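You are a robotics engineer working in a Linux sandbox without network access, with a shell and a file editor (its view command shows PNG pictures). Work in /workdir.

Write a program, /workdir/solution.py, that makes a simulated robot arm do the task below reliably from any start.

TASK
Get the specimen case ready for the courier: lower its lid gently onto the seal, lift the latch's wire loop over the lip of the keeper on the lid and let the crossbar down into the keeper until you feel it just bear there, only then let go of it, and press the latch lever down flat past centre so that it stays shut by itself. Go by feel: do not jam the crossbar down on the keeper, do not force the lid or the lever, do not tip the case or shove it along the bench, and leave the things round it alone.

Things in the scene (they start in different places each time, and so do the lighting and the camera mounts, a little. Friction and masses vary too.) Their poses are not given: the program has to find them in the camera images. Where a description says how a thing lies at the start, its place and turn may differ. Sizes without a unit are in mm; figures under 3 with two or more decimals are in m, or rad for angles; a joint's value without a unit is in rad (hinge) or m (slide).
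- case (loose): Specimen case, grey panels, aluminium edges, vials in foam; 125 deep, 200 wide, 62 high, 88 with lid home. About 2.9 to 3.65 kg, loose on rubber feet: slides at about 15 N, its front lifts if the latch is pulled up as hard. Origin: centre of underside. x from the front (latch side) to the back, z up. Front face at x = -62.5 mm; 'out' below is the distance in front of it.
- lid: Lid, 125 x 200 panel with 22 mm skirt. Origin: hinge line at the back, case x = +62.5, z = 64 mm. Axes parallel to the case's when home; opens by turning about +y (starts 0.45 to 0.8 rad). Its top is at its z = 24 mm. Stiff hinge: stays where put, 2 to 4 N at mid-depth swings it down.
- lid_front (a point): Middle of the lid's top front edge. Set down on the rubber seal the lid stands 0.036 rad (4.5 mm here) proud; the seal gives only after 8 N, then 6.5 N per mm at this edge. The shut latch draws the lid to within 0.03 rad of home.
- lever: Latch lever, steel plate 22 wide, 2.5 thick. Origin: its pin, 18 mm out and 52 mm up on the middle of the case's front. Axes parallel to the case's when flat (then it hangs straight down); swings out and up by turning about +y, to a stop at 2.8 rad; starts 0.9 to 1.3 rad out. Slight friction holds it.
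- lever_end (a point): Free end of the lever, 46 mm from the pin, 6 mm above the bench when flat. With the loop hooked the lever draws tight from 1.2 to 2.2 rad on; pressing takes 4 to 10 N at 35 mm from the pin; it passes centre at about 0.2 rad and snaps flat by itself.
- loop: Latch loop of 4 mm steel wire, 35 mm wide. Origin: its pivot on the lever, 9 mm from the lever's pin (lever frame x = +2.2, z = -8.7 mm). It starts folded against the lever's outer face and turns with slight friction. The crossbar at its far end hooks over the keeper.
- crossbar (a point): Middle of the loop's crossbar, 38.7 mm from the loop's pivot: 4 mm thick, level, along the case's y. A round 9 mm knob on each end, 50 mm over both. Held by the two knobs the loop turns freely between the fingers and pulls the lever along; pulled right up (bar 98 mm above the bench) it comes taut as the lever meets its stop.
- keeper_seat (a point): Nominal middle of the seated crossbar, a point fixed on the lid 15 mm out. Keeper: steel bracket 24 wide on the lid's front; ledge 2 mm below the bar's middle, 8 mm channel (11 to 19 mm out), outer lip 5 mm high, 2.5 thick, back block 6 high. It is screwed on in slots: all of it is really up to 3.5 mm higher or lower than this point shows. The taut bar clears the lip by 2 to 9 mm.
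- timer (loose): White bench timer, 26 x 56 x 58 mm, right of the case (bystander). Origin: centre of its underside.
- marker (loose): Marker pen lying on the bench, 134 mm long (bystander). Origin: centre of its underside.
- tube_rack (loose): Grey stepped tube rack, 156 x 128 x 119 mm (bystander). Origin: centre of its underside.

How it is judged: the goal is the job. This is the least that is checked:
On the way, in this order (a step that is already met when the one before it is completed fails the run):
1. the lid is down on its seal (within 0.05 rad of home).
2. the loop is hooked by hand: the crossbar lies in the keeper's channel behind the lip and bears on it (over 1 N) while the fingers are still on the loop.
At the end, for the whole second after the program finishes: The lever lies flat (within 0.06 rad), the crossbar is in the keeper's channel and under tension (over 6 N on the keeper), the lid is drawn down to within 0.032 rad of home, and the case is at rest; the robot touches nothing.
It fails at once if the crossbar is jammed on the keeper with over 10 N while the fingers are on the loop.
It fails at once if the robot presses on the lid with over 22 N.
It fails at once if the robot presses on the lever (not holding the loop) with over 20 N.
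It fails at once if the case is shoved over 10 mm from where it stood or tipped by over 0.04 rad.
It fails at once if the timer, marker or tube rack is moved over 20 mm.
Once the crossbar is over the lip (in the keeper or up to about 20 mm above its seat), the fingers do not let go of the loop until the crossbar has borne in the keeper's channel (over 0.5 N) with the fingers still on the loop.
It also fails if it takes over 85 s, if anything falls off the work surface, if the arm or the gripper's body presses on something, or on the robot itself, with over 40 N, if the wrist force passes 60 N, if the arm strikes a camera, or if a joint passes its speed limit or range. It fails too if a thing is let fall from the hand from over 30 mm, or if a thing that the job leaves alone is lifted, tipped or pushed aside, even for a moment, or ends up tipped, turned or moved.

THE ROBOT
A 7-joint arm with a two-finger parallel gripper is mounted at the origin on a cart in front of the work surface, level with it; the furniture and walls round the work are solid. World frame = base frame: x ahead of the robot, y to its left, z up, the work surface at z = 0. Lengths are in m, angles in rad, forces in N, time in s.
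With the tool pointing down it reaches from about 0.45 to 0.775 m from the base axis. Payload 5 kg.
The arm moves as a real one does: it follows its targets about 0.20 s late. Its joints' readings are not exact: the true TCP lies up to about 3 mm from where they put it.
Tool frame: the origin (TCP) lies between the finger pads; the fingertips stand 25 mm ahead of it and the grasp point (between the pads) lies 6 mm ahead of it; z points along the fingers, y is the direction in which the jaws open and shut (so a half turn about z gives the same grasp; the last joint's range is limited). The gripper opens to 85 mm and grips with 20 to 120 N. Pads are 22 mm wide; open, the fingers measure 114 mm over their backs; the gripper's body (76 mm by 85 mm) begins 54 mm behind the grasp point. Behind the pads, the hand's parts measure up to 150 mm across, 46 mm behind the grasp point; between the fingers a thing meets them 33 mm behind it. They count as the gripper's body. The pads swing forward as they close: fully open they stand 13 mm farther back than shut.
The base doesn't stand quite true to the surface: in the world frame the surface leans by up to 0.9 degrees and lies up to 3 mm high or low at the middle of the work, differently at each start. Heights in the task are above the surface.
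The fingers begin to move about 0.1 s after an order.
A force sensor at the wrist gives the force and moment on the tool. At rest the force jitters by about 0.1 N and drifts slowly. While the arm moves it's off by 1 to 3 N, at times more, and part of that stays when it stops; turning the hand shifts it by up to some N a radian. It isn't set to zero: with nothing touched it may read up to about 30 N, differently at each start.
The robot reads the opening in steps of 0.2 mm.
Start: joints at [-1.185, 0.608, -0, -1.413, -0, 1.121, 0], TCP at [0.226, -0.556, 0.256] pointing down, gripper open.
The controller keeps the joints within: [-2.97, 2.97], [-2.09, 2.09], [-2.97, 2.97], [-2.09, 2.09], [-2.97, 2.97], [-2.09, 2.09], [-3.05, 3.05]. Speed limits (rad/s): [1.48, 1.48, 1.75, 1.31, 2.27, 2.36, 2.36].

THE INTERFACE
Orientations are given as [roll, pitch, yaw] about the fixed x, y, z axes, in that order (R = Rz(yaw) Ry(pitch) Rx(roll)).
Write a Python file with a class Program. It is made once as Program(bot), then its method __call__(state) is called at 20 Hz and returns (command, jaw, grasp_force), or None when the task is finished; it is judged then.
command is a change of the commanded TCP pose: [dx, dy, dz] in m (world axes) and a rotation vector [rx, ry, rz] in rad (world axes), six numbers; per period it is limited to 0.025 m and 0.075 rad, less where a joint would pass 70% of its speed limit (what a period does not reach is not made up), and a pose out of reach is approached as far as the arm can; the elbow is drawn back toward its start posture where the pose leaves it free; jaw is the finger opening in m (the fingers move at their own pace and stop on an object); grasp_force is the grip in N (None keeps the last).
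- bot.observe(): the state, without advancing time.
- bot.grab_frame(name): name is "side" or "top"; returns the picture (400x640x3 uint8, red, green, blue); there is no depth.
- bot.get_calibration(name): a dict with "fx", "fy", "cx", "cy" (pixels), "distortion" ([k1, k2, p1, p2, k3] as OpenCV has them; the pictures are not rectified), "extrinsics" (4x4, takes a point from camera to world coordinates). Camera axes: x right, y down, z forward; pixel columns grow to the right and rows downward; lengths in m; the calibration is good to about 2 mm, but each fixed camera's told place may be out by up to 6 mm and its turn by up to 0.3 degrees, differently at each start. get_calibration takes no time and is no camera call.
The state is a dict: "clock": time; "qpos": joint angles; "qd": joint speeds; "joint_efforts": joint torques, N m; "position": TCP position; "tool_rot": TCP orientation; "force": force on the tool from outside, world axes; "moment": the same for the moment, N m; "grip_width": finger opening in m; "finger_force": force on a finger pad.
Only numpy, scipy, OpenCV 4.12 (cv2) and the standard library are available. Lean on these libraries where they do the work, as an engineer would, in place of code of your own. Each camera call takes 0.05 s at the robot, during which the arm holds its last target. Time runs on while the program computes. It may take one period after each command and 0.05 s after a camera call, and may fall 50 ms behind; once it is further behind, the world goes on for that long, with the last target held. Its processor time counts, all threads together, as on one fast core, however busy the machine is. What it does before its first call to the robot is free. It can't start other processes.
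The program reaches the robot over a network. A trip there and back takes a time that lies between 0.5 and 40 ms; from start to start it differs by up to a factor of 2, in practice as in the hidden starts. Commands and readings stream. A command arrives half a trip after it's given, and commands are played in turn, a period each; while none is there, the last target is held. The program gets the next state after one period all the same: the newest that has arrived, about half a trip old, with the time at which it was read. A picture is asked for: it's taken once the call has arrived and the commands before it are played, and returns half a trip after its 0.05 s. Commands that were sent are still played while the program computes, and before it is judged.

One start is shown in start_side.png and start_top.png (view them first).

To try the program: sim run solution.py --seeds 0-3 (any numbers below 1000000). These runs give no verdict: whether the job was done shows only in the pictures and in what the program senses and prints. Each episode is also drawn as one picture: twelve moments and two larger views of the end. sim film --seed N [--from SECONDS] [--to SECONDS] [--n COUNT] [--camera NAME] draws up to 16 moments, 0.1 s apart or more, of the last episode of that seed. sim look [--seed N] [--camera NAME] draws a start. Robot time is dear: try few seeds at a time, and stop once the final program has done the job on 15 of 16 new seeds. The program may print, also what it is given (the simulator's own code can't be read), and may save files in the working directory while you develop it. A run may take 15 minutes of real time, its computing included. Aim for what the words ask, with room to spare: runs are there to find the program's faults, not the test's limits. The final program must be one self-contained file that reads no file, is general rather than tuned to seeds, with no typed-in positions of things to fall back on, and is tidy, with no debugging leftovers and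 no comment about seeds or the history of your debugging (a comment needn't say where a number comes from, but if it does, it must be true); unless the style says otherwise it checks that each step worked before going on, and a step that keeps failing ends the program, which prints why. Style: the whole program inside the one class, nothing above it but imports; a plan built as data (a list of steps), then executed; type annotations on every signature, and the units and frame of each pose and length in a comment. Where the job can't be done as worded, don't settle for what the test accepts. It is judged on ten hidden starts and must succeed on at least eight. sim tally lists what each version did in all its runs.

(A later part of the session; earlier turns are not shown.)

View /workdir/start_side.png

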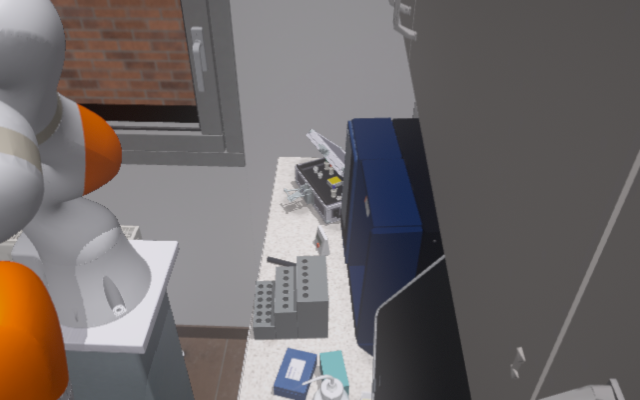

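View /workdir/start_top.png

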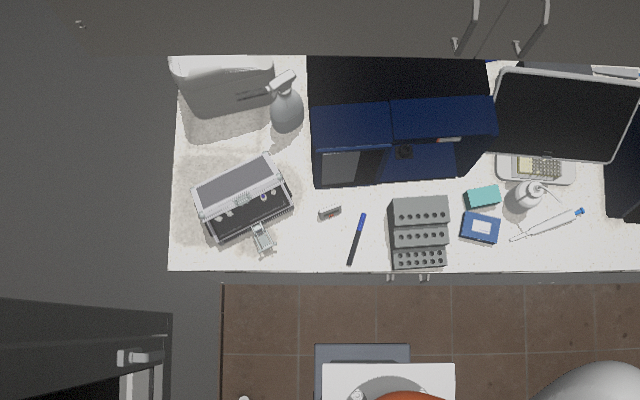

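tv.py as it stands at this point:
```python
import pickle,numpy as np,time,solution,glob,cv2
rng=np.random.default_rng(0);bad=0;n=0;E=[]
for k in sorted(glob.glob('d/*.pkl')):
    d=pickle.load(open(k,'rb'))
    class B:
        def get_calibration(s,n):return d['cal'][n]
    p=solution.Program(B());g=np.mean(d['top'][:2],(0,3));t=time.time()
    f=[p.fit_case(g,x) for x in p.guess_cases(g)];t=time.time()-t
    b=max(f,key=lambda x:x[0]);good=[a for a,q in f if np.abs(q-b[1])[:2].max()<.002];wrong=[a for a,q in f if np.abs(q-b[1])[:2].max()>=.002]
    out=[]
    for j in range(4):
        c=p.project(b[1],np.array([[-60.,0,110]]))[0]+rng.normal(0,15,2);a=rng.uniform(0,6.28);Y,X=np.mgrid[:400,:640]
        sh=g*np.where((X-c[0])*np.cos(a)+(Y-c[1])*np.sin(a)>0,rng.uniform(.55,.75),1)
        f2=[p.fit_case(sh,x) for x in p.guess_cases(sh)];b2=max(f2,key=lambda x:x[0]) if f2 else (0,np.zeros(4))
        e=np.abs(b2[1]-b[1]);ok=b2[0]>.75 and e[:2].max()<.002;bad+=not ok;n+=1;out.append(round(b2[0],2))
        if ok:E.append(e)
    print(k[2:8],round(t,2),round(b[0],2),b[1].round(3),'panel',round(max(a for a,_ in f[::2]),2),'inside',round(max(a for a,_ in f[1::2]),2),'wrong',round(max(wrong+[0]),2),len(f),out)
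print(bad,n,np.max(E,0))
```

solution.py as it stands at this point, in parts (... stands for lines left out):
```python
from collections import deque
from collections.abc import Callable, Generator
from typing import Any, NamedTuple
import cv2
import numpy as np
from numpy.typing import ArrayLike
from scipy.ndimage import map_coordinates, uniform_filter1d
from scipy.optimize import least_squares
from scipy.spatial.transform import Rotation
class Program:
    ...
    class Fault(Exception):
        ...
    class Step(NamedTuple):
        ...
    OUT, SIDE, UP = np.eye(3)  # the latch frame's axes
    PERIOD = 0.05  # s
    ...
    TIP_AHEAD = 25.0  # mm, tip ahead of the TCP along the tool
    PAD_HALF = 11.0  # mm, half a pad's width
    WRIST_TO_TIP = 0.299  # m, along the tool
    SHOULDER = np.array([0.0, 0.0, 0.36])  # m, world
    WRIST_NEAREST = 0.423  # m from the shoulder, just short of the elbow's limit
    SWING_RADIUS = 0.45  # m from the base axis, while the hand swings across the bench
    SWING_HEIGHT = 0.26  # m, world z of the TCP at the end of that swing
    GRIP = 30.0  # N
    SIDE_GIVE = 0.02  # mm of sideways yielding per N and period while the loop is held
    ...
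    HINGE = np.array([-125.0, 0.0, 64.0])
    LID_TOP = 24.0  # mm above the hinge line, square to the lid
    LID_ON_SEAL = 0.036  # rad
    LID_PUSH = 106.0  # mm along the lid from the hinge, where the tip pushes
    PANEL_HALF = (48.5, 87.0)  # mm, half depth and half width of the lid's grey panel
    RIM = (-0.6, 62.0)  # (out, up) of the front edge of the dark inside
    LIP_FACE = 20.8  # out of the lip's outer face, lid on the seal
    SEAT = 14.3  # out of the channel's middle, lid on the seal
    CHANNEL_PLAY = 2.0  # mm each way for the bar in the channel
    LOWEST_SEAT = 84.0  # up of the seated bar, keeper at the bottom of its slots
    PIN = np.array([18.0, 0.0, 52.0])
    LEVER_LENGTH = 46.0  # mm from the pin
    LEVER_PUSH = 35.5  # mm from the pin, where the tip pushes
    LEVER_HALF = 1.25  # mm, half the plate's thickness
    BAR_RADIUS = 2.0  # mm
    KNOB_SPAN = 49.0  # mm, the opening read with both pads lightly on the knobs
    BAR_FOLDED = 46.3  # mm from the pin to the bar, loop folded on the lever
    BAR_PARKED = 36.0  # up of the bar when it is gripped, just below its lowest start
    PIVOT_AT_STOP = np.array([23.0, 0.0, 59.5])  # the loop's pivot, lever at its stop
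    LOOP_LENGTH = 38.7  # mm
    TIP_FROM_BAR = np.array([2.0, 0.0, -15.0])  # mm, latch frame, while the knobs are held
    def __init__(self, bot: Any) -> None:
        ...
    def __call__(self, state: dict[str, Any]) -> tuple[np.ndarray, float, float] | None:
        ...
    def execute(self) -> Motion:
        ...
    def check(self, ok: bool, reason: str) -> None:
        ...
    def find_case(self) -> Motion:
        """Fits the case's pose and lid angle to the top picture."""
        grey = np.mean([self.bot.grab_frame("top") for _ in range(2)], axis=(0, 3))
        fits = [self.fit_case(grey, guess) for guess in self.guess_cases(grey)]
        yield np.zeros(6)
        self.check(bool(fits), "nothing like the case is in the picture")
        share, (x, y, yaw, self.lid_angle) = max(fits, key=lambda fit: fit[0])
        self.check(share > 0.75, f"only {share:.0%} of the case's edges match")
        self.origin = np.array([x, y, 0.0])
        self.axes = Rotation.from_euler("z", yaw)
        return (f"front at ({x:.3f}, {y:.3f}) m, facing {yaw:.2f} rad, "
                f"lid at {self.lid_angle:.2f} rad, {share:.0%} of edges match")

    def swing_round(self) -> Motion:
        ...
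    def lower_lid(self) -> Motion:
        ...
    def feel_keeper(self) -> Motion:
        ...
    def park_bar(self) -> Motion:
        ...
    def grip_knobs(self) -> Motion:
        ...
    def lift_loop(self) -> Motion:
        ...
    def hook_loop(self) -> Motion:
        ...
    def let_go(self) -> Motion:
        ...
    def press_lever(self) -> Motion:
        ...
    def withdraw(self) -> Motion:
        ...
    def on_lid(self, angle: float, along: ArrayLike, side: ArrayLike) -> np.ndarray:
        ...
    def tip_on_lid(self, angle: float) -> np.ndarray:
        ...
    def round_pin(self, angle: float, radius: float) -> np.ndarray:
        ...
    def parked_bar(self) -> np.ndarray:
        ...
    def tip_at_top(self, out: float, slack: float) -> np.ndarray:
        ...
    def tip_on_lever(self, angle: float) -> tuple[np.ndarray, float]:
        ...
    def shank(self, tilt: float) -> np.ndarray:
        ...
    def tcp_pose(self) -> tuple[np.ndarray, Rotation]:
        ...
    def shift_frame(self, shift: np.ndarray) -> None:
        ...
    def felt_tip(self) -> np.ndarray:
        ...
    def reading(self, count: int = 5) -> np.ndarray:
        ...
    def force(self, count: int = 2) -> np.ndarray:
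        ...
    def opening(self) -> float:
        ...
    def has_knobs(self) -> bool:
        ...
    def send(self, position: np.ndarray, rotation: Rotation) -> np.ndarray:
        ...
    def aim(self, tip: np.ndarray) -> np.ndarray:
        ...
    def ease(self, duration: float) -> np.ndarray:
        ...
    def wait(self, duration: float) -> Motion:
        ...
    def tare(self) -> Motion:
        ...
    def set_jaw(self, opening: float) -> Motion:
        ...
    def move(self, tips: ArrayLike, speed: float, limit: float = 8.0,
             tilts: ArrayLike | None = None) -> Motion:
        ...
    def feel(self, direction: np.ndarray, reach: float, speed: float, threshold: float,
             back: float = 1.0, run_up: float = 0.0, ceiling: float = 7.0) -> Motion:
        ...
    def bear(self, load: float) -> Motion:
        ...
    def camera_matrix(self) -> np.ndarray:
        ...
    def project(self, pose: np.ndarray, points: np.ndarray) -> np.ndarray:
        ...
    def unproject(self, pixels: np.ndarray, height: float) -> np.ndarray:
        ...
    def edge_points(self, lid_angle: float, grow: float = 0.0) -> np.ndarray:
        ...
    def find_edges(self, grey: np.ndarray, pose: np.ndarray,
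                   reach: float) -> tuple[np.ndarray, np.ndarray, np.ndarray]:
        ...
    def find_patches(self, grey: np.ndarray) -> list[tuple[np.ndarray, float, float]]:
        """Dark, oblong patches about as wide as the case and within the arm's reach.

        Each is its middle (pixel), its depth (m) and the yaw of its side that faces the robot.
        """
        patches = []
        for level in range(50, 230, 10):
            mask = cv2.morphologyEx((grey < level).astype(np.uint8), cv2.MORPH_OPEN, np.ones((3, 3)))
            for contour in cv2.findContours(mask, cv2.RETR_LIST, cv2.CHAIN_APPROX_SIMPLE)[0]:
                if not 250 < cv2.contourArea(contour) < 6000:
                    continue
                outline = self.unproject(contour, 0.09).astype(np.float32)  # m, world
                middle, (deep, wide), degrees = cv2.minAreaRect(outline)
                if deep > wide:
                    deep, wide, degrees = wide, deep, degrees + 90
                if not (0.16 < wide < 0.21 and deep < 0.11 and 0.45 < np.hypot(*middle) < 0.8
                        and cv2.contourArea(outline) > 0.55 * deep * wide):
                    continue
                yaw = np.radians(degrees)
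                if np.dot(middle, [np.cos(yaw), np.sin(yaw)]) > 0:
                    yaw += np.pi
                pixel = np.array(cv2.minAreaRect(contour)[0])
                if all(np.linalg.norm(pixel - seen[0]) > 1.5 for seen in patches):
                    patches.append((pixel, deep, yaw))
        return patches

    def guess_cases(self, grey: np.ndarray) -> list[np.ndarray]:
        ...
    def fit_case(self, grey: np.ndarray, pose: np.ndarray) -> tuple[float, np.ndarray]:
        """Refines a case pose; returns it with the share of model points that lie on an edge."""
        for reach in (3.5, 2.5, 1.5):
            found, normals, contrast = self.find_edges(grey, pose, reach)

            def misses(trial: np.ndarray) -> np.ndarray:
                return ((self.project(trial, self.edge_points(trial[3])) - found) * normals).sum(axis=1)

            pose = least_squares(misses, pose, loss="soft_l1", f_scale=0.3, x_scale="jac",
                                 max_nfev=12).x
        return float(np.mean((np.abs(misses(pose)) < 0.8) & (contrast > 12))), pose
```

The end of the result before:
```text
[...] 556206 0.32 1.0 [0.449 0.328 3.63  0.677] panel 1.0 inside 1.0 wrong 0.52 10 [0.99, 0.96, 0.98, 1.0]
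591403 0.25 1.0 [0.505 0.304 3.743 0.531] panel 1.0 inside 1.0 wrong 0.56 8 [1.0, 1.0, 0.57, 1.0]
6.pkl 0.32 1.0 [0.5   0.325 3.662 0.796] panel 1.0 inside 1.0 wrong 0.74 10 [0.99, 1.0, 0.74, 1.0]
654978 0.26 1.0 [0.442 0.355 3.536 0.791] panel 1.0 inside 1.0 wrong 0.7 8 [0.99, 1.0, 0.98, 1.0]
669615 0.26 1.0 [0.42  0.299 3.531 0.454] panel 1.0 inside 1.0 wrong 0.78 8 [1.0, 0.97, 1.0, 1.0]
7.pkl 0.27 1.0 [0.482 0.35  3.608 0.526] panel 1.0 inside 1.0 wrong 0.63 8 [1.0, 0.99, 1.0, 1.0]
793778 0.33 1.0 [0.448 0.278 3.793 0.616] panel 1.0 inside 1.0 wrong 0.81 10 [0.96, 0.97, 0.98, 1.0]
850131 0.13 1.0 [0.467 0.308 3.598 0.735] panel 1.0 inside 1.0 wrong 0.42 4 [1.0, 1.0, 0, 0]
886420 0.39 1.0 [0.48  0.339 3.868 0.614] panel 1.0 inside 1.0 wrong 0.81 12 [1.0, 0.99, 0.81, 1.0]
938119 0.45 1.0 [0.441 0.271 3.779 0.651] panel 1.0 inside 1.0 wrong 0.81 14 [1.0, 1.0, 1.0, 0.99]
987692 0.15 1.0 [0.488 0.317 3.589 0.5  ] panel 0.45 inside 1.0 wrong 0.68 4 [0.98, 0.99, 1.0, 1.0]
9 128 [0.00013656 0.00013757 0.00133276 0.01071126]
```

```bash
cd /workdir; sed -i 's/for level in range(50, 230, 10)/for level in range(30, 230, 10)/; s/for reach in (3.5, 2.5, 1.5)/for reach in (3.5, 3.0, 2.0, 1.5)/; s/share > 0.75/share > 0.85/' solution.py; python3 tv.py | awk '{print $2,$3}' | sort -k2 | sed -n '1,4p;$p'; python3 tv.py | tail -1; cat solution.py; awk 'length>100' solution.py
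```

```text
0.38 0.91
0.28 0.98
0.29 0.99
0.48 0.99
128 [0.00011748
7 128 [0.00011748 0.00073196 0.00411341 0.08363361]
from collections import deque
from collections.abc import Callable, Generator
from typing import Any, NamedTuple

import cv2
import numpy as np
from numpy.typing import ArrayLike
from scipy.ndimage import map_coordinates, uniform_filter1d
from scipy.optimize import least_squares
from scipy.spatial.transform import Rotation


class Program:
    """Shuts the specimen case: lowers the lid, hooks the loop, presses the lever flat.

    The top camera gives the case's pose to about 10 mm; touches on the lid, the keeper and
    the knobs then correct its height, depth and side position.

    Frames and units
      world: the robot's base frame, in m.
      latch frame: (out, side, up) in mm. Origin: the middle of the bottom edge of the case's
        front; out points away from the case, side along the crossbar.
      tip: the point midway between the ends of the shut fingers, in the latch frame.
      tilt: how far the top of the hand leans outward, away from the case.
    Angles are in rad, forces in N, times in s, speeds in mm/s.
    """

    Motion = Generator[np.ndarray, None, Any]  # yields one robot command a period

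    class Fault(Exception):
        """A step's check failed."""

    class Step(NamedTuple):
        name: str
        action: Callable[[], Generator]  # returns a line on what it measured
        tries: int

    OUT, SIDE, UP = np.eye(3)  # the latch frame's axes
    PERIOD = 0.05  # s

    # Robot.
    TIP_AHEAD = 25.0  # mm, tip ahead of the TCP along the tool
    PAD_HALF = 11.0  # mm, half a pad's width
    WRIST_TO_TIP = 0.299  # m, along the tool
    SHOULDER = np.array([0.0, 0.0, 0.36])  # m, world
    WRIST_NEAREST = 0.423  # m from the shoulder, just short of the elbow's limit
    SWING_RADIUS = 0.45  # m from the base axis, while the hand swings across the bench
    SWING_HEIGHT = 0.26  # m, world z of the TCP at the end of that swing
    GRIP = 30.0  # N
    SIDE_GIVE = 0.02  # mm of sideways yielding per N and period while the loop is held

    # Case. Positions are in the latch frame, in mm.
    HINGE = np.array([-125.0, 0.0, 64.0])
    LID_TOP = 24.0  # mm above the hinge line, square to the lid
    LID_ON_SEAL = 0.036  # rad
    LID_PUSH = 106.0  # mm along the lid from the hinge, where the tip pushes
    PANEL_HALF = (48.5, 87.0)  # mm, half depth and half width of the lid's grey panel
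    RIM = (-0.6, 62.0)  # (out, up) of the front edge of the dark inside
    LIP_FACE = 20.8  # out of the lip's outer face, lid on the seal
    SEAT = 14.3  # out of the channel's middle, lid on the seal
    CHANNEL_PLAY = 2.0  # mm each way for the bar in the channel
    LOWEST_SEAT = 84.0  # up of the seated bar, keeper at the bottom of its slots
    PIN = np.array([18.0, 0.0, 52.0])
    LEVER_LENGTH = 46.0  # mm from the pin
    LEVER_PUSH = 35.5  # mm from the pin, where the tip pushes
    LEVER_HALF = 1.25  # mm, half the plate's thickness
    BAR_RADIUS = 2.0  # mm
    KNOB_SPAN = 49.0  # mm, the opening read with both pads lightly on the knobs
    BAR_FOLDED = 46.3  # mm from the pin to the bar, loop folded on the lever
    BAR_PARKED = 36.0  # up of the bar when it is gripped, just below its lowest start
    PIVOT_AT_STOP = np.array([23.0, 0.0, 59.5])  # the loop's pivot, lever at its stop
    LOOP_LENGTH = 38.7  # mm
    TIP_FROM_BAR = np.array([2.0, 0.0, -15.0])  # mm, latch frame, while the knobs are held

    def __init__(self, bot: Any) -> None:
        self.bot = bot
        self.camera = bot.get_calibration("top")
        self.state: dict[str, Any] = {}
        self.forces: deque[np.ndarray] = deque(maxlen=16)  # N, world axes, newest last
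        self.zero = np.zeros(3)  # N, world axes: the reading with nothing touched
        self.origin = np.zeros(3)  # m, world: the latch frame's origin
        self.axes = Rotation.identity()  # latch frame to world
        self.lid_angle = 0.0
        self.sent_position = np.zeros(3)  # m, world: the commanded TCP
        self.sent_rotation = Rotation.identity()  # world
        self.tip = np.zeros(3)  # mm, latch frame: the commanded tip
        self.tilt = 0.0
        self.jaw = 0.0  # mm, commanded opening
        self.holding = False
        self.hook_shifts = iter((0.0, 2.5, -2.5))  # mm out from SEAT, one for each try
        self.drag = 0.0  # N, the steady force against the hand just before the last touch
        self.plan = [
            self.Step("find the case", self.find_case, 3),
            self.Step("swing round to the case", self.swing_round, 1),
            self.Step("lower the lid", self.lower_lid, 1),
            self.Step("feel for the keeper", self.feel_keeper, 2),
            self.Step("park the crossbar", self.park_bar, 1),
            self.Step("grip the knobs", self.grip_knobs, 2),
            self.Step("lift the loop", self.lift_loop, 1),
            self.Step("hook the loop", self.hook_loop, 3),
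            self.Step("let go of the loop", self.let_go, 1),
            self.Step("press the lever", self.press_lever, 1),
            self.Step("withdraw", self.withdraw, 1),
        ]
        self.run = self.execute()

    def __call__(self, state: dict[str, Any]) -> tuple[np.ndarray, float, float] | None:
        self.state = state
        self.forces.append(np.array(state["force"]))
        command = next(self.run, None)
        return None if command is None else (command, self.jaw / 1000, self.GRIP)

    def execute(self) -> Motion:
        """Works through the plan; a step that uses up its tries ends the program."""
        for step in self.plan:
            for _ in range(step.tries):
                try:
                    report = yield from step.action()
                except self.Fault as fault:
                    print(f"{self.state['clock']:5.1f} s  {step.name} FAILED: {fault}")
                else:
                    print(f"{self.state['clock']:5.1f} s  {step.name}: {report}")
                    break
            else:
                print(f"Stopped: could not {step.name} in {step.tries} tries.")
                return
        print("The case is latched.")

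    def check(self, ok: bool, reason: str) -> None:
        if not ok:
            raise self.Fault(reason)

    # ---------------------------------------------------------------- the steps

    def find_case(self) -> Motion:
        """Fits the case's pose and lid angle to the top picture."""
        grey = np.mean([self.bot.grab_frame("top") for _ in range(2)], axis=(0, 3))
        fits = [self.fit_case(grey, guess) for guess in self.guess_cases(grey)]
        yield np.zeros(6)
        self.check(bool(fits), "nothing like the case is in the picture")
        share, (x, y, yaw, self.lid_angle) = max(fits, key=lambda fit: fit[0])
        self.check(share > 0.85, f"only {share:.0%} of the case's edges match")
        self.origin = np.array([x, y, 0.0])
        self.axes = Rotation.from_euler("z", yaw)
        return (f"front at ({x:.3f}, {y:.3f}) m, facing {yaw:.2f} rad, "
                f"lid at {self.lid_angle:.2f} rad, {share:.0%} of edges match")

    def swing_round(self) -> Motion:
        """Swings the hand round to face the case, drawn in to pass the things on the bench."""
        start = np.array(self.state["position"])
        self.sent_position = start
        self.sent_rotation = Rotation.from_euler("xyz", self.state["tool_rot"])
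        first, last = np.arctan2(start[1], start[0]), np.arctan2(self.origin[1], self.origin[0])
        end_rotation = self.tcp_pose()[1]
        turn = (self.sent_rotation * end_rotation.inv()).as_rotvec()
        self.zero = self.forces[-1]
        for s in self.ease(2.0 * abs(last - first)):
            # Cylinder coordinates in the world: m, rad, m.
            radius = np.interp(s, [0, 0.3], [np.hypot(start[0], start[1]), self.SWING_RADIUS])
            bearing = first + s * (last - first)
            z = start[2] + s * (self.SWING_HEIGHT - start[2])
            yield self.send(np.array([radius * np.cos(bearing), radius * np.sin(bearing), z]),
                            Rotation.from_rotvec((1 - s) * turn) * end_rotation)
            self.check(np.linalg.norm(self.force()) < 20, "the hand met something")
        yield from self.wait(0.7)
        self.zero = self.reading()
        miss = 1000 * np.linalg.norm(self.state["position"] - self.sent_position)
        self.check(miss < 20, f"the hand is {miss:.0f} mm off its place")
        # The controller drops what it can't reach in a period: go on from the measured pose.
        self.sent_position = np.array(self.state["position"])
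        self.sent_rotation = Rotation.from_euler("xyz", self.state["tool_rot"])
        self.tip = self.felt_tip()
        return f"{miss:.1f} mm off"

    def lower_lid(self) -> Motion:
        """Swings the lid down with the shut fingers; meeting the seal fixes the height."""
        arc = [self.tip_on_lid(a) for a in np.linspace(self.lid_angle + 0.18, 0.13, 30)]
        yield from self.move([[arc[0][0] + 15, 0, 220], arc[0]], 130, limit=12)
        yield from self.move(arc, 22)
        yield from self.wait(0.3)
        touch = yield from self.feel(-self.UP, 20, 2.5, 2.5)
        self.check(touch is not None, "the lid never met its seal")
        error = touch[2] - self.tip_on_lid(self.LID_ON_SEAL)[2]
        self.check(error < 9, f"the lid stopped {error:.0f} mm above its seal")
        self.shift_frame(error * self.UP)
        return f"on the seal, {error:+.1f} mm from the expected height"

    def feel_keeper(self) -> Motion:
        """Touches the lip from outside: this fixes the depth and shows that the lid is down."""
        face = self.LIP_FACE + self.PAD_HALF
        clear, level = 108.0, 80.0  # mm up: over the keeper; below the lowest lip's top
        yield from self.move([[self.tip[0], 0, clear], [face + 17, 0, clear],
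                              [face + 17, 0, level]], 60)
        yield from self.tare()
        touch = yield from self.feel(-self.OUT, 34, 4.0, 2.0)
        self.check(touch is not None, "no keeper in front of the lid")
        self.shift_frame((touch[0] - face) * self.OUT)
        return f"{touch[0] - face:+.1f} mm from the expected depth"

    def park_bar(self) -> Motion:
        """Nudges the crossbar down to a set height, so that its place in the hand is known."""
        out = self.parked_bar()[0] + 7  # mm; keeps the tip off the loop's sloping legs
        yield from self.move([[out, 0, self.tip[2]], [out, 0, 65]], 55)
        yield from self.move([[out, 0, self.BAR_PARKED + self.BAR_RADIUS]], 20)
        yield from self.wait(0.3)
        load = np.linalg.norm(self.force())
        self.check(load < 4, f"the loop resists with {load:.1f} N")
        yield from self.move([self.tip + 8 * self.UP], 25)
        return f"gave way at {load:.1f} N"

    def grip_knobs(self) -> Motion:
        """Closes slowly round the knobs; the first pad to touch fixes the side position."""
        yield from self.set_jaw(84.0)
        yield from self.move([self.parked_bar() + self.TIP_FROM_BAR], 30)
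        yield from self.tare()
        error = 0.0
        while self.jaw > self.KNOB_SPAN - 1:
            self.jaw -= 12.0 * self.PERIOD
            yield self.aim(self.tip)
            push = self.force(1)[1]
            if abs(push) > 1.3:
                error = np.sign(push) * (self.opening() - self.KNOB_SPAN) / 2
                self.jaw = self.opening()
                break
        self.shift_frame(error * self.SIDE)
        yield self.aim(self.tip + np.clip(error, -1.5, 1.5) * self.SIDE)
        yield from self.move([self.parked_bar() + self.TIP_FROM_BAR], 20)
        self.holding = True
        while self.jaw > self.KNOB_SPAN - 3:
            self.jaw -= (20.0 if self.jaw > self.KNOB_SPAN + 3 else 8.0) * self.PERIOD
            yield self.aim(self.tip)
        self.jaw = self.KNOB_SPAN - 10
        yield from self.wait(0.5)
        self.holding = self.has_knobs()
        self.check(self.holding, f"the fingers closed to {self.opening():.1f} mm")
        return f"{error:+.1f} mm from the expected side position, {self.opening():.1f} mm wide"

    def lift_loop(self) -> Motion:
        """Carries the bar round the pin, slack, and feels it come taut outside the lip."""
        start = self.parked_bar() - self.PIN
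        angles = np.linspace(np.arctan2(start[0], -start[2]), 2.89, 40)
        radii = np.interp(angles - angles[0], [0, 0.2, 0.9], [self.BAR_FOLDED, self.BAR_FOLDED, 43.8])
        arc = [self.round_pin(a, r) + self.TIP_FROM_BAR for a, r in zip(angles, radii)]
        yield from self.move(arc, 22, limit=10)
        yield from self.wait(0.2)
        touch = yield from self.feel(self.UP, 10, 1.5, 2.0, back=0.6, run_up=0.8, ceiling=10)
        self.check(touch is not None and self.has_knobs(), "the loop never came taut")
        error = touch[2] - self.tip_at_top(touch[0] - self.TIP_FROM_BAR[0], 0.0)[2]
        self.check(abs(error) < 5.5, f"the loop came taut {error:+.1f} mm from its top")
        self.shift_frame(error * self.UP)
        return f"taut {error:+.1f} mm from the expected height, friction {self.drag:.1f} N"

    def hook_loop(self) -> Motion:
        """Takes the bar over the lip and down; feels the lip from behind; lets the bar bear."""
        outs = np.linspace(self.tip[0] - self.TIP_FROM_BAR[0], self.SEAT + next(self.hook_shifts), 10)
        yield from self.move([self.tip_at_top(out, 0.8) for out in outs], 10, limit=9)
        yield from self.wait(0.3)
        depth = self.tip[2] - self.TIP_FROM_BAR[2] - self.LOWEST_SEAT + 3
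        seat = yield from self.feel(-self.UP, depth, 1.2, 1.5, back=0.4, run_up=0.8, ceiling=8)
        self.check(seat is not None, "the bar met no keeper")
        friction = self.drag
        lip = yield from self.feel(self.OUT, 2 * self.CHANNEL_PLAY + 1.5, 2.0, 1.5)
        self.check(lip is not None, "the bar is not behind the lip")
        yield from self.move([[lip[0] - self.CHANNEL_PLAY, 0, seat[2] + 0.2]], 4)
        load = (yield from self.bear(friction + 3.0)) - friction
        self.check(load > 2 and self.has_knobs(), f"the bar bears with only {load:.1f} N")
        return (f"seat {seat[2] - self.TIP_FROM_BAR[2]:.1f} mm up, lip {lip[0] - seat[0]:.1f} mm "
                f"further out, bearing {load:.1f} N over {friction:.1f} N of friction")

    def let_go(self) -> Motion:
        """Opens, takes the hand clear of the loop and shuts it above the lever's end."""
        self.holding = False
        yield from self.set_jaw(self.KNOB_SPAN + 14)
        yield from self.move([self.tip_on_lever(2.35)[0] + 12 * self.UP], 40)
        yield from self.set_jaw(0.0)
        return "the hand is clear"

    def press_lever(self) -> Motion:
        """Follows the lever down past centre, then feels that it lies flat."""
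        yield from self.tare()
        tips, tilts = zip(*(self.tip_on_lever(a) for a in np.linspace(2.35, 0.12, 60)))
        leans, forces = yield from self.move(tips, 16, limit=15, tilts=tilts)
< truncated lines 289-318 >
...in(self, angle: float, radius: float) -> np.ndarray:
        """The latch-frame point `radius` mm from the pin, swung out from straight down."""
        return self.PIN + radius * np.array([np.sin(angle), 0.0, -np.cos(angle)])

    def parked_bar(self) -> np.ndarray:
        """The crossbar (mm, latch frame) after park_bar."""
        angle = np.arccos((self.PIN[2] - self.BAR_PARKED) / self.BAR_FOLDED)
        return self.round_pin(angle, self.BAR_FOLDED)

    def tip_at_top(self, out: float, slack: float) -> np.ndarray:
        """The tip (mm, latch frame) that holds the bar `out` mm out, `slack` mm below taut."""
        rise = np.sqrt(self.LOOP_LENGTH**2 - (out - self.PIVOT_AT_STOP[0])**2)
        return np.array([out, 0.0, self.PIVOT_AT_STOP[2] + rise - slack]) + self.TIP_FROM_BAR

    def tip_on_lever(self, angle: float) -> tuple[np.ndarray, float]:
        """The tip (mm, latch frame) and tilt that hold the lever at this angle.

        Above level the flat of the tip rests on the lever's end. Below, the tip's inner edge
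        pushes, and the hand leans out, as far as the elbow allows, to clear the keeper.
        """
        if angle > np.pi / 2:
            return self.round_pin(angle, self.LEVER_LENGTH) + self.LEVER_HALF * self.UP, 0.0
        edge = self.round_pin(angle, self.LEVER_PUSH)
        edge += self.LEVER_HALF * np.array([np.cos(angle), 0.0, np.sin(angle)])
        for tilt in np.linspace(min(0.38, 0.32 * (np.pi / 2 - angle)), 0.0, 80):
            tip = edge + self.PAD_HALF * np.array([np.cos(tilt), 0.0, -np.sin(tilt)])
            wrist = self.origin + self.axes.apply(tip / 1000 + self.WRIST_TO_TIP * self.shank(tilt))
            if np.linalg.norm(wrist - self.SHOULDER) > self.WRIST_NEAREST:
                break
        return tip, tilt

    def shank(self, tilt: float) -> np.ndarray:
        """Unit vector from the tip to the wrist, in the latch frame."""
        return np.array([np.sin(tilt), 0.0, np.cos(tilt)])

    def tcp_pose(self) -> tuple[np.ndarray, Rotation]:
        """The TCP's position (m) and rotation in the world for the commanded tip and tilt."""
        tcp = self.tip + self.TIP_AHEAD * self.shank(self.tilt)
        return (self.origin + self.axes.apply(tcp / 1000),
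                self.axes * Rotation.from_euler("y", np.pi + self.tilt))

    def shift_frame(self, shift: np.ndarray) -> None:
        """Moves the latch frame by `shift` (mm, its own axes), leaving the hand where it is."""
        self.origin = self.origin + self.axes.apply(shift / 1000)
        self.tip = self.tip - shift

    # ---------------------------------------------------------------- sensing

    def felt_tip(self) -> np.ndarray:
        """The measured tip (mm, latch frame)."""
        ahead = Rotation.from_euler("xyz", self.state["tool_rot"]).apply([0, 0, self.TIP_AHEAD])
        return self.axes.inv().apply((self.state["position"] - self.origin) * 1000 + ahead)

    def reading(self, count: int = 5) -> np.ndarray:
        """The mean of the last raw force readings (N, world axes)."""
        return np.mean(list(self.forces)[-count:], axis=0)

    def force(self, count: int = 2) -> np.ndarray:
        """The force on the hand (N, latch axes), averaged over `count` periods."""
        return self.axes.inv().apply(self.reading(count) - self.zero)

    def opening(self) -> float:
        """The measured finger opening, mm."""
        return self.state["grip_width"] * 1000

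    def has_knobs(self) -> bool:
        return abs(self.opening() - self.KNOB_SPAN) < 4 and self.state["finger_force"] > 5

    # ---------------------------------------------------------------- motion

    def send(self, position: np.ndarray, rotation: Rotation) -> np.ndarray:
        """The command that takes the TCP's target to this world pose (m)."""
        command = np.r_[position - self.sent_position,
                        (rotation * self.sent_rotation.inv()).as_rotvec()]
        self.sent_position, self.sent_rotation = position, rotation
        return command

    def aim(self, tip: np.ndarray) -> np.ndarray:
        """The command for this tip (mm, latch frame). A held loop steers the hand sideways."""
        if self.holding:
            self.shift_frame(self.SIDE_GIVE * self.force()[1] * self.SIDE)
        self.tip = np.array(tip, dtype=float)
        return self.send(*self.tcp_pose())

    def ease(self, duration: float) -> np.ndarray:
        """Progress from 0 to 1, one value a period, speeding up and slowing down smoothly."""
        count = max(4, round(duration / self.PERIOD))
        to_end = np.minimum(np.arange(1, count + 1), np.arange(count, 0, -1))
        pace = np.minimum(to_end, max(4, count / 5))
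        return np.cumsum(pace) / pace.sum()

    def wait(self, duration: float) -> Motion:
        for _ in range(round(duration / self.PERIOD)):
            yield self.aim(self.tip) if self.holding else np.zeros(6)

    def tare(self) -> Motion:
        """Lets the arm settle and takes the force it then reads as zero."""
        yield from self.wait(0.55)
        self.zero = self.reading()

    def set_jaw(self, opening: float) -> Motion:
        """Moves the free fingers to `opening` mm."""
        self.jaw = opening
        for _ in range(round(3.0 / self.PERIOD)):
            yield self.aim(self.tip)
            if abs(self.opening() - opening) < 2:
                return
        raise self.Fault(f"the fingers stopped at {self.opening():.0f} mm")

    def move(self, tips: ArrayLike, speed: float, limit: float = 8.0,
             tilts: ArrayLike | None = None) -> Motion:
        """Takes the tip through `tips` (mm, latch frame); backs off and fails above `limit` N.

        Returns the tilt and the force felt (N, latch axes) in each period.
        """
        points = np.vstack([self.tip, tips])
        leans = np.r_[self.tilt, np.full(len(points) - 1, self.tilt) if tilts is None else tilts]
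        lengths = np.r_[0, np.cumsum(np.linalg.norm(np.diff(points, axis=0), axis=1))]
        progress = lengths[-1] * self.ease(lengths[-1] / speed)
        forces = []
        for along in progress:
            self.tilt = np.interp(along, lengths, leans)
            yield self.aim([np.interp(along, lengths, column) for column in points.T])
            forces.append(self.force())
            load = np.linalg.norm(forces[-1])
            if load > limit:
                yield self.aim(self.felt_tip() + forces[-1] / load)
                yield from self.wait(0.4)
                raise self.Fault(f"met {load:.1f} N on the way")
        return np.interp(progress, lengths, leans), np.array(forces)

    def feel(self, direction: np.ndarray, reach: float, speed: float, threshold: float,
             back: float = 1.0, run_up: float = 0.0, ceiling: float = 7.0) -> Motion:
        """Creeps up to `reach` mm until the opposing force steps up by `threshold` N.

        Returns the tip at the touch (mm, latch frame), having backed off by `back` mm, or None.
        The step is taken against recent readings, which leaves out drift and steady friction.
        In the first `run_up` mm, while friction builds up, only `ceiling` N counts as a touch.
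        """
        loads = deque([-self.force(3) @ direction] * 14, maxlen=14)
        stride = speed * self.PERIOD
        for travelled in np.arange(0.0, reach, stride):
            yield self.aim(self.tip + stride * direction)
            if travelled < run_up:
                loads.extend([-self.force() @ direction] * 14)
            loads.append(-self.force(1) @ direction)
            self.drag = float(np.median(list(loads)[:10]))
            if loads[-1] > min(self.drag + threshold, ceiling):
                touch = self.felt_tip()
                yield self.aim(self.tip + ((touch - self.tip) @ direction - back) * direction)
                yield from self.wait(0.25)
                return touch
        return None

    def bear(self, load: float) -> Motion:
        """Eases the hand down until it has carried `load` N for a moment; returns the force."""
        for _ in range(round(4.0 / self.PERIOD)):
            yield self.aim(self.tip + 0.004 * (self.force()[2] - load) * self.UP)
            if self.force(8)[2] > load - 0.6:
                break
        return self.force(5)[2]

    # ---------------------------------------------------------------- vision
    # A case pose is (x, y, yaw, lid angle): the latch frame in the world, in m and rad.

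    def camera_matrix(self) -> np.ndarray:
        c = self.camera
        return np.array([[c["fx"], 0, c["cx"]], [0, c["fy"], c["cy"]], [0, 0, 1]])

    def project(self, pose: np.ndarray, points: np.ndarray) -> np.ndarray:
        """Pixels of latch-frame points (mm) for this case pose."""
        world = Rotation.from_euler("z", pose[2]).apply(points / 1000) + [pose[0], pose[1], 0]
        to_camera = np.linalg.inv(self.camera["extrinsics"])
        pixels, _ = cv2.projectPoints(world, cv2.Rodrigues(to_camera[:3, :3])[0], to_camera[:3, 3],
                                      self.camera_matrix(), self.camera["distortion"])
        return pixels.reshape(-1, 2)

    def unproject(self, pixels: np.ndarray, height: float) -> np.ndarray:
        """World x, y (m) where the pixels' rays meet the plane z = height (m)."""
        flat = cv2.undistortPoints(pixels.astype(float).reshape(-1, 1, 2), self.camera_matrix(),
                                   self.camera["distortion"]).reshape(-1, 2)
        to_world = self.camera["extrinsics"]
        rays = np.c_[flat, np.ones(len(flat))] @ to_world[:3, :3].T
        return to_world[:2, 3] + rays[:, :2] * (height - to_world[2, 3]) / rays[:, 2:]

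    def edge_points(self, lid_angle: float, grow: float = 0.0) -> np.ndarray:
        """Latch-frame points (mm) round the lid's panel and along the front of the dark inside.

        All are dark-to-bright edges; `grow` (mm) moves the points toward the bright side.
        """
        middle, (deep, wide) = -self.HINGE[0] / 2, self.PANEL_HALF
        spread = np.linspace(-0.85, 0.85, 20)
        edges = [self.on_lid(lid_angle, middle + sign * (deep + grow), wide * spread)
                 for sign in (-1, 1)]
        edges += [self.on_lid(lid_angle, middle + deep * spread, sign * (wide + grow))
                  for sign in (-1, 1)]
        rim = [[self.RIM[0] + grow, sign * side, self.RIM[1]]
               for sign in (-1, 1) for side in np.linspace(25, 85, 16)]
        return np.vstack(edges + [rim])

    def find_edges(self, grey: np.ndarray, pose: np.ndarray,
                   reach: float) -> tuple[np.ndarray, np.ndarray, np.ndarray]:
        """The strongest edge within `reach` pixels of each model point: pixel, normal, contrast."""
        pixels = self.project(pose, self.edge_points(pose[3]))
        normals = self.project(pose, self.edge_points(pose[3], 1.0)) - pixels
        normals /= np.linalg.norm(normals, axis=1, keepdims=True)
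        offsets = np.arange(-reach, reach + 0.01, 0.1)
        bright, dark = (
            map_coordinates(grey, (pixels + (offsets[:, None, None] + gap) * normals).T[::-1], order=1)
            for gap in (0.7, -0.7))
        contrast = bright - dark
        return pixels + offsets[contrast.argmax(axis=1), None] * normals, normals, contrast.max(axis=1)

    def find_patches(self, grey: np.ndarray) -> list[tuple[np.ndarray, float, float]]:
        """Dark, oblong patches about as wide as the case and within the arm's reach.

        Each is its middle (pixel), its depth (m) and the yaw of its side that faces the robot.
        """
        patches = []
        for level in range(30, 230, 10):
            mask = cv2.morphologyEx((grey < level).astype(np.uint8), cv2.MORPH_OPEN, np.ones((3, 3)))
            for contour in cv2.findContours(mask, cv2.RETR_LIST, cv2.CHAIN_APPROX_SIMPLE)[0]:
                if not 250 < cv2.contourArea(contour) < 6000:
                    continue
                outline = self.unproject(contour, 0.09).astype(np.float32)  # m, world
                middle, (deep, wide), degrees = cv2.minAreaRect(outline)
                if deep > wide:
                    deep, wide, degrees = wide, deep, degrees + 90
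                if not (0.16 < wide < 0.21 and deep < 0.11 and 0.45 < np.hypot(*middle) < 0.8
                        and cv2.contourArea(outline) > 0.55 * deep * wide):
                    continue
                yaw = np.radians(degrees)
                if np.dot(middle, [np.cos(yaw), np.sin(yaw)]) > 0:
                    yaw += np.pi
                pixel = np.array(cv2.minAreaRect(contour)[0])
                if all(np.linalg.norm(pixel - seen[0]) > 1.5 for seen in patches):
                    patches.append((pixel, deep, yaw))
        return patches

    def guess_cases(self, grey: np.ndarray) -> list[np.ndarray]:
        """Rough case poses: each patch is tried as the lid's panel and as the dark inside."""
        guesses = []
        for pixel, deep, yaw in self.find_patches(grey):
            turn = Rotation.from_euler("z", yaw)
            rim = self.unproject(pixel, self.RIM[1] / 1000)[0] + turn.apply(self.OUT * deep / 2)[:2]
            as_panel, as_inside = [], []
            for angle in np.arange(0.38, 0.9, 0.03):
                middle = turn.apply(self.on_lid(angle, -self.HINGE[0] / 2, 0.0)) / 1000
                as_panel.append(np.r_[self.unproject(pixel, middle[2])[0] - middle[:2], yaw, angle])
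                as_inside.append(np.r_[rim, yaw, angle])
            guesses += [max(poses, key=lambda pose: self.find_edges(grey, pose, 1.5)[2].mean())
                        for poses in (as_panel, as_inside)]
        return guesses

    def fit_case(self, grey: np.ndarray, pose: np.ndarray) -> tuple[float, np.ndarray]:
        """Refines a case pose; returns it with the share of model points that lie on an edge."""
        for reach in (3.5, 3.0, 2.0, 1.5):
            found, normals, contrast = self.find_edges(grey, pose, reach)

            def misses(trial: np.ndarray) -> np.ndarray:
                return ((self.project(trial, self.edge_points(trial[3])) - found) * normals).sum(axis=1)

            pose = least_squares(misses, pose, loss="soft_l1", f_scale=0.3, x_scale="jac",
                                 max_nfev=12).x
        return float(np.mean((np.abs(misses(pose)) < 0.8) & (contrast > 12))), pose
        radii = np.interp(angles - angles[0], [0, 0.2, 0.9], [self.BAR_FOLDED, self.BAR_FOLDED, 43.8])
        outs = np.linspace(self.tip[0] - self.TIP_FROM_BAR[0], self.SEAT + next(self.hook_shifts), 10)
            map_coordinates(grey, (pixels + (offsets[:, None, None] + gap) * normals).T[::-1], order=1)
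        return pixels + offsets[contrast.argmax(axis=1), None] * normals, normals, contrast.max(axis=1)
            mask = cv2.morphologyEx((grey < level).astype(np.uint8), cv2.MORPH_OPEN, np.ones((3, 3)))
                return ((self.project(trial, self.edge_points(trial[3])) - found) * normals).sum(axis=1)
```

```bash
cd /workdir; python3 - <<'E'
s=open('solution.py').read()
def rep(a,b):
    global s
    assert s.count(a)==1,a
    s=s.replace(a,b)
rep("(3.5, 3.0, 2.0, 1.5):","(2.5, 2.0, 1.5, 1.5):  # pixels")
rep("np.interp(angles - angles[0], [0, 0.2, 0.9], [self.BAR_FOLDED, self.BAR_FOLDED, 43.8])","np.interp(angles - angles[0], [0.2, 0.9], [self.BAR_FOLDED, 43.8])  # mm")
rep("""        outs = np.linspace(self.tip[0] - self.TIP_FROM_BAR[0], self.SEAT + next(self.hook_shifts), 10)
""","""        goal = self.SEAT + next(self.hook_shifts)  # mm out
        outs = np.linspace(self.tip[0] - self.TIP_FROM_BAR[0], goal, 10)
""")
rep("""        bright, dark = (
            map_coordinates(grey, (pixels + (offsets[:, None, None] + gap) * normals).T[::-1], order=1)
            for gap in (0.7, -0.7))
        contrast = bright - dark
        return pixels + offsets[contrast.argmax(axis=1), None] * normals, normals, contrast.max(axis=1)
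""","""        samples = pixels + offsets[:, None, None] * normals
        bright, dark = (map_coordinates(grey, (samples + gap * normals).T[::-1], order=1)
                        for gap in (0.7, -0.7))
        contrast = bright - dark
        found = pixels + offsets[contrast.argmax(axis=1), None] * normals
        return found, normals, contrast.max(axis=1)
""")
rep("""            mask = cv2.morphologyEx((grey < level).astype(np.uint8), cv2.MORPH_OPEN, np.ones((3, 3)))
""","""            mask = (grey < level).astype(np.uint8)
            mask = cv2.morphologyEx(mask, cv2.MORPH_OPEN, np.ones((3, 3)))
""")
rep("""                return ((self.project(trial, self.edge_points(trial[3])) - found) * normals).sum(axis=1)
""","""                pixels = self.project(trial, self.edge_points(trial[3]))
                return ((pixels - found) * normals).sum(axis=1)
""")
rep('could not {step.name} in {step.tries} tries."','could not {step.name} (tries: {step.tries})."')
rep("self.lid_angle = 0.0\n","self.lid_angle = 0.0  # rad, as first seen\n")
rep("        self.tilt = 0.0\n","        self.tilt = 0.0  # rad, commanded\n")
rep("self.holding = False\n        self.hook","self.holding = False  # whether the fingers are on the knobs\n        self.hook")
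rep("    Angles are in rad, forces in N, times in s, speeds in mm/s.\n","    Unless marked as world, positions and lengths in the steps are in the latch frame, in mm.\n    Angles are in rad, forces in N, times in s, speeds in mm/s.\n")
open('solution.py','w').write(s)
E
python3 tv.py > tv.txt; sort -k3 tv.txt | head -4; tail -1 tv.txt; ls -tr d | grep -v '^.\.pkl' | grep -n 669615
```

```text
331440 0.27 0.98 [0.468 0.29  3.761 0.718] panel 0.98 inside 0.98 wrong 0.46 8 [0.98, 0.98, 0.98, 0.98]
229730 0.29 0.99 [0.467 0.319 3.706 0.582] panel 0.99 inside 0.99 wrong 0.82 8 [1.0, 0.99, 0.99, 0.99]
329055 0.35 0.99 [0.49  0.331 3.65  0.618] panel 0.9 inside 0.99 wrong 0.54 10 [0.95, 0.99, 0.97, 1.0]
107344 0.45 0.99 [0.496 0.319 3.568 0.573] panel 0.99 inside 0.99 wrong 0.55 12 [0.98, 0.99, 0.98, 0.97]
10 128 [0.0003179  0.00021564 0.00399028 0.00263304]
14:6696151450.pkl
```

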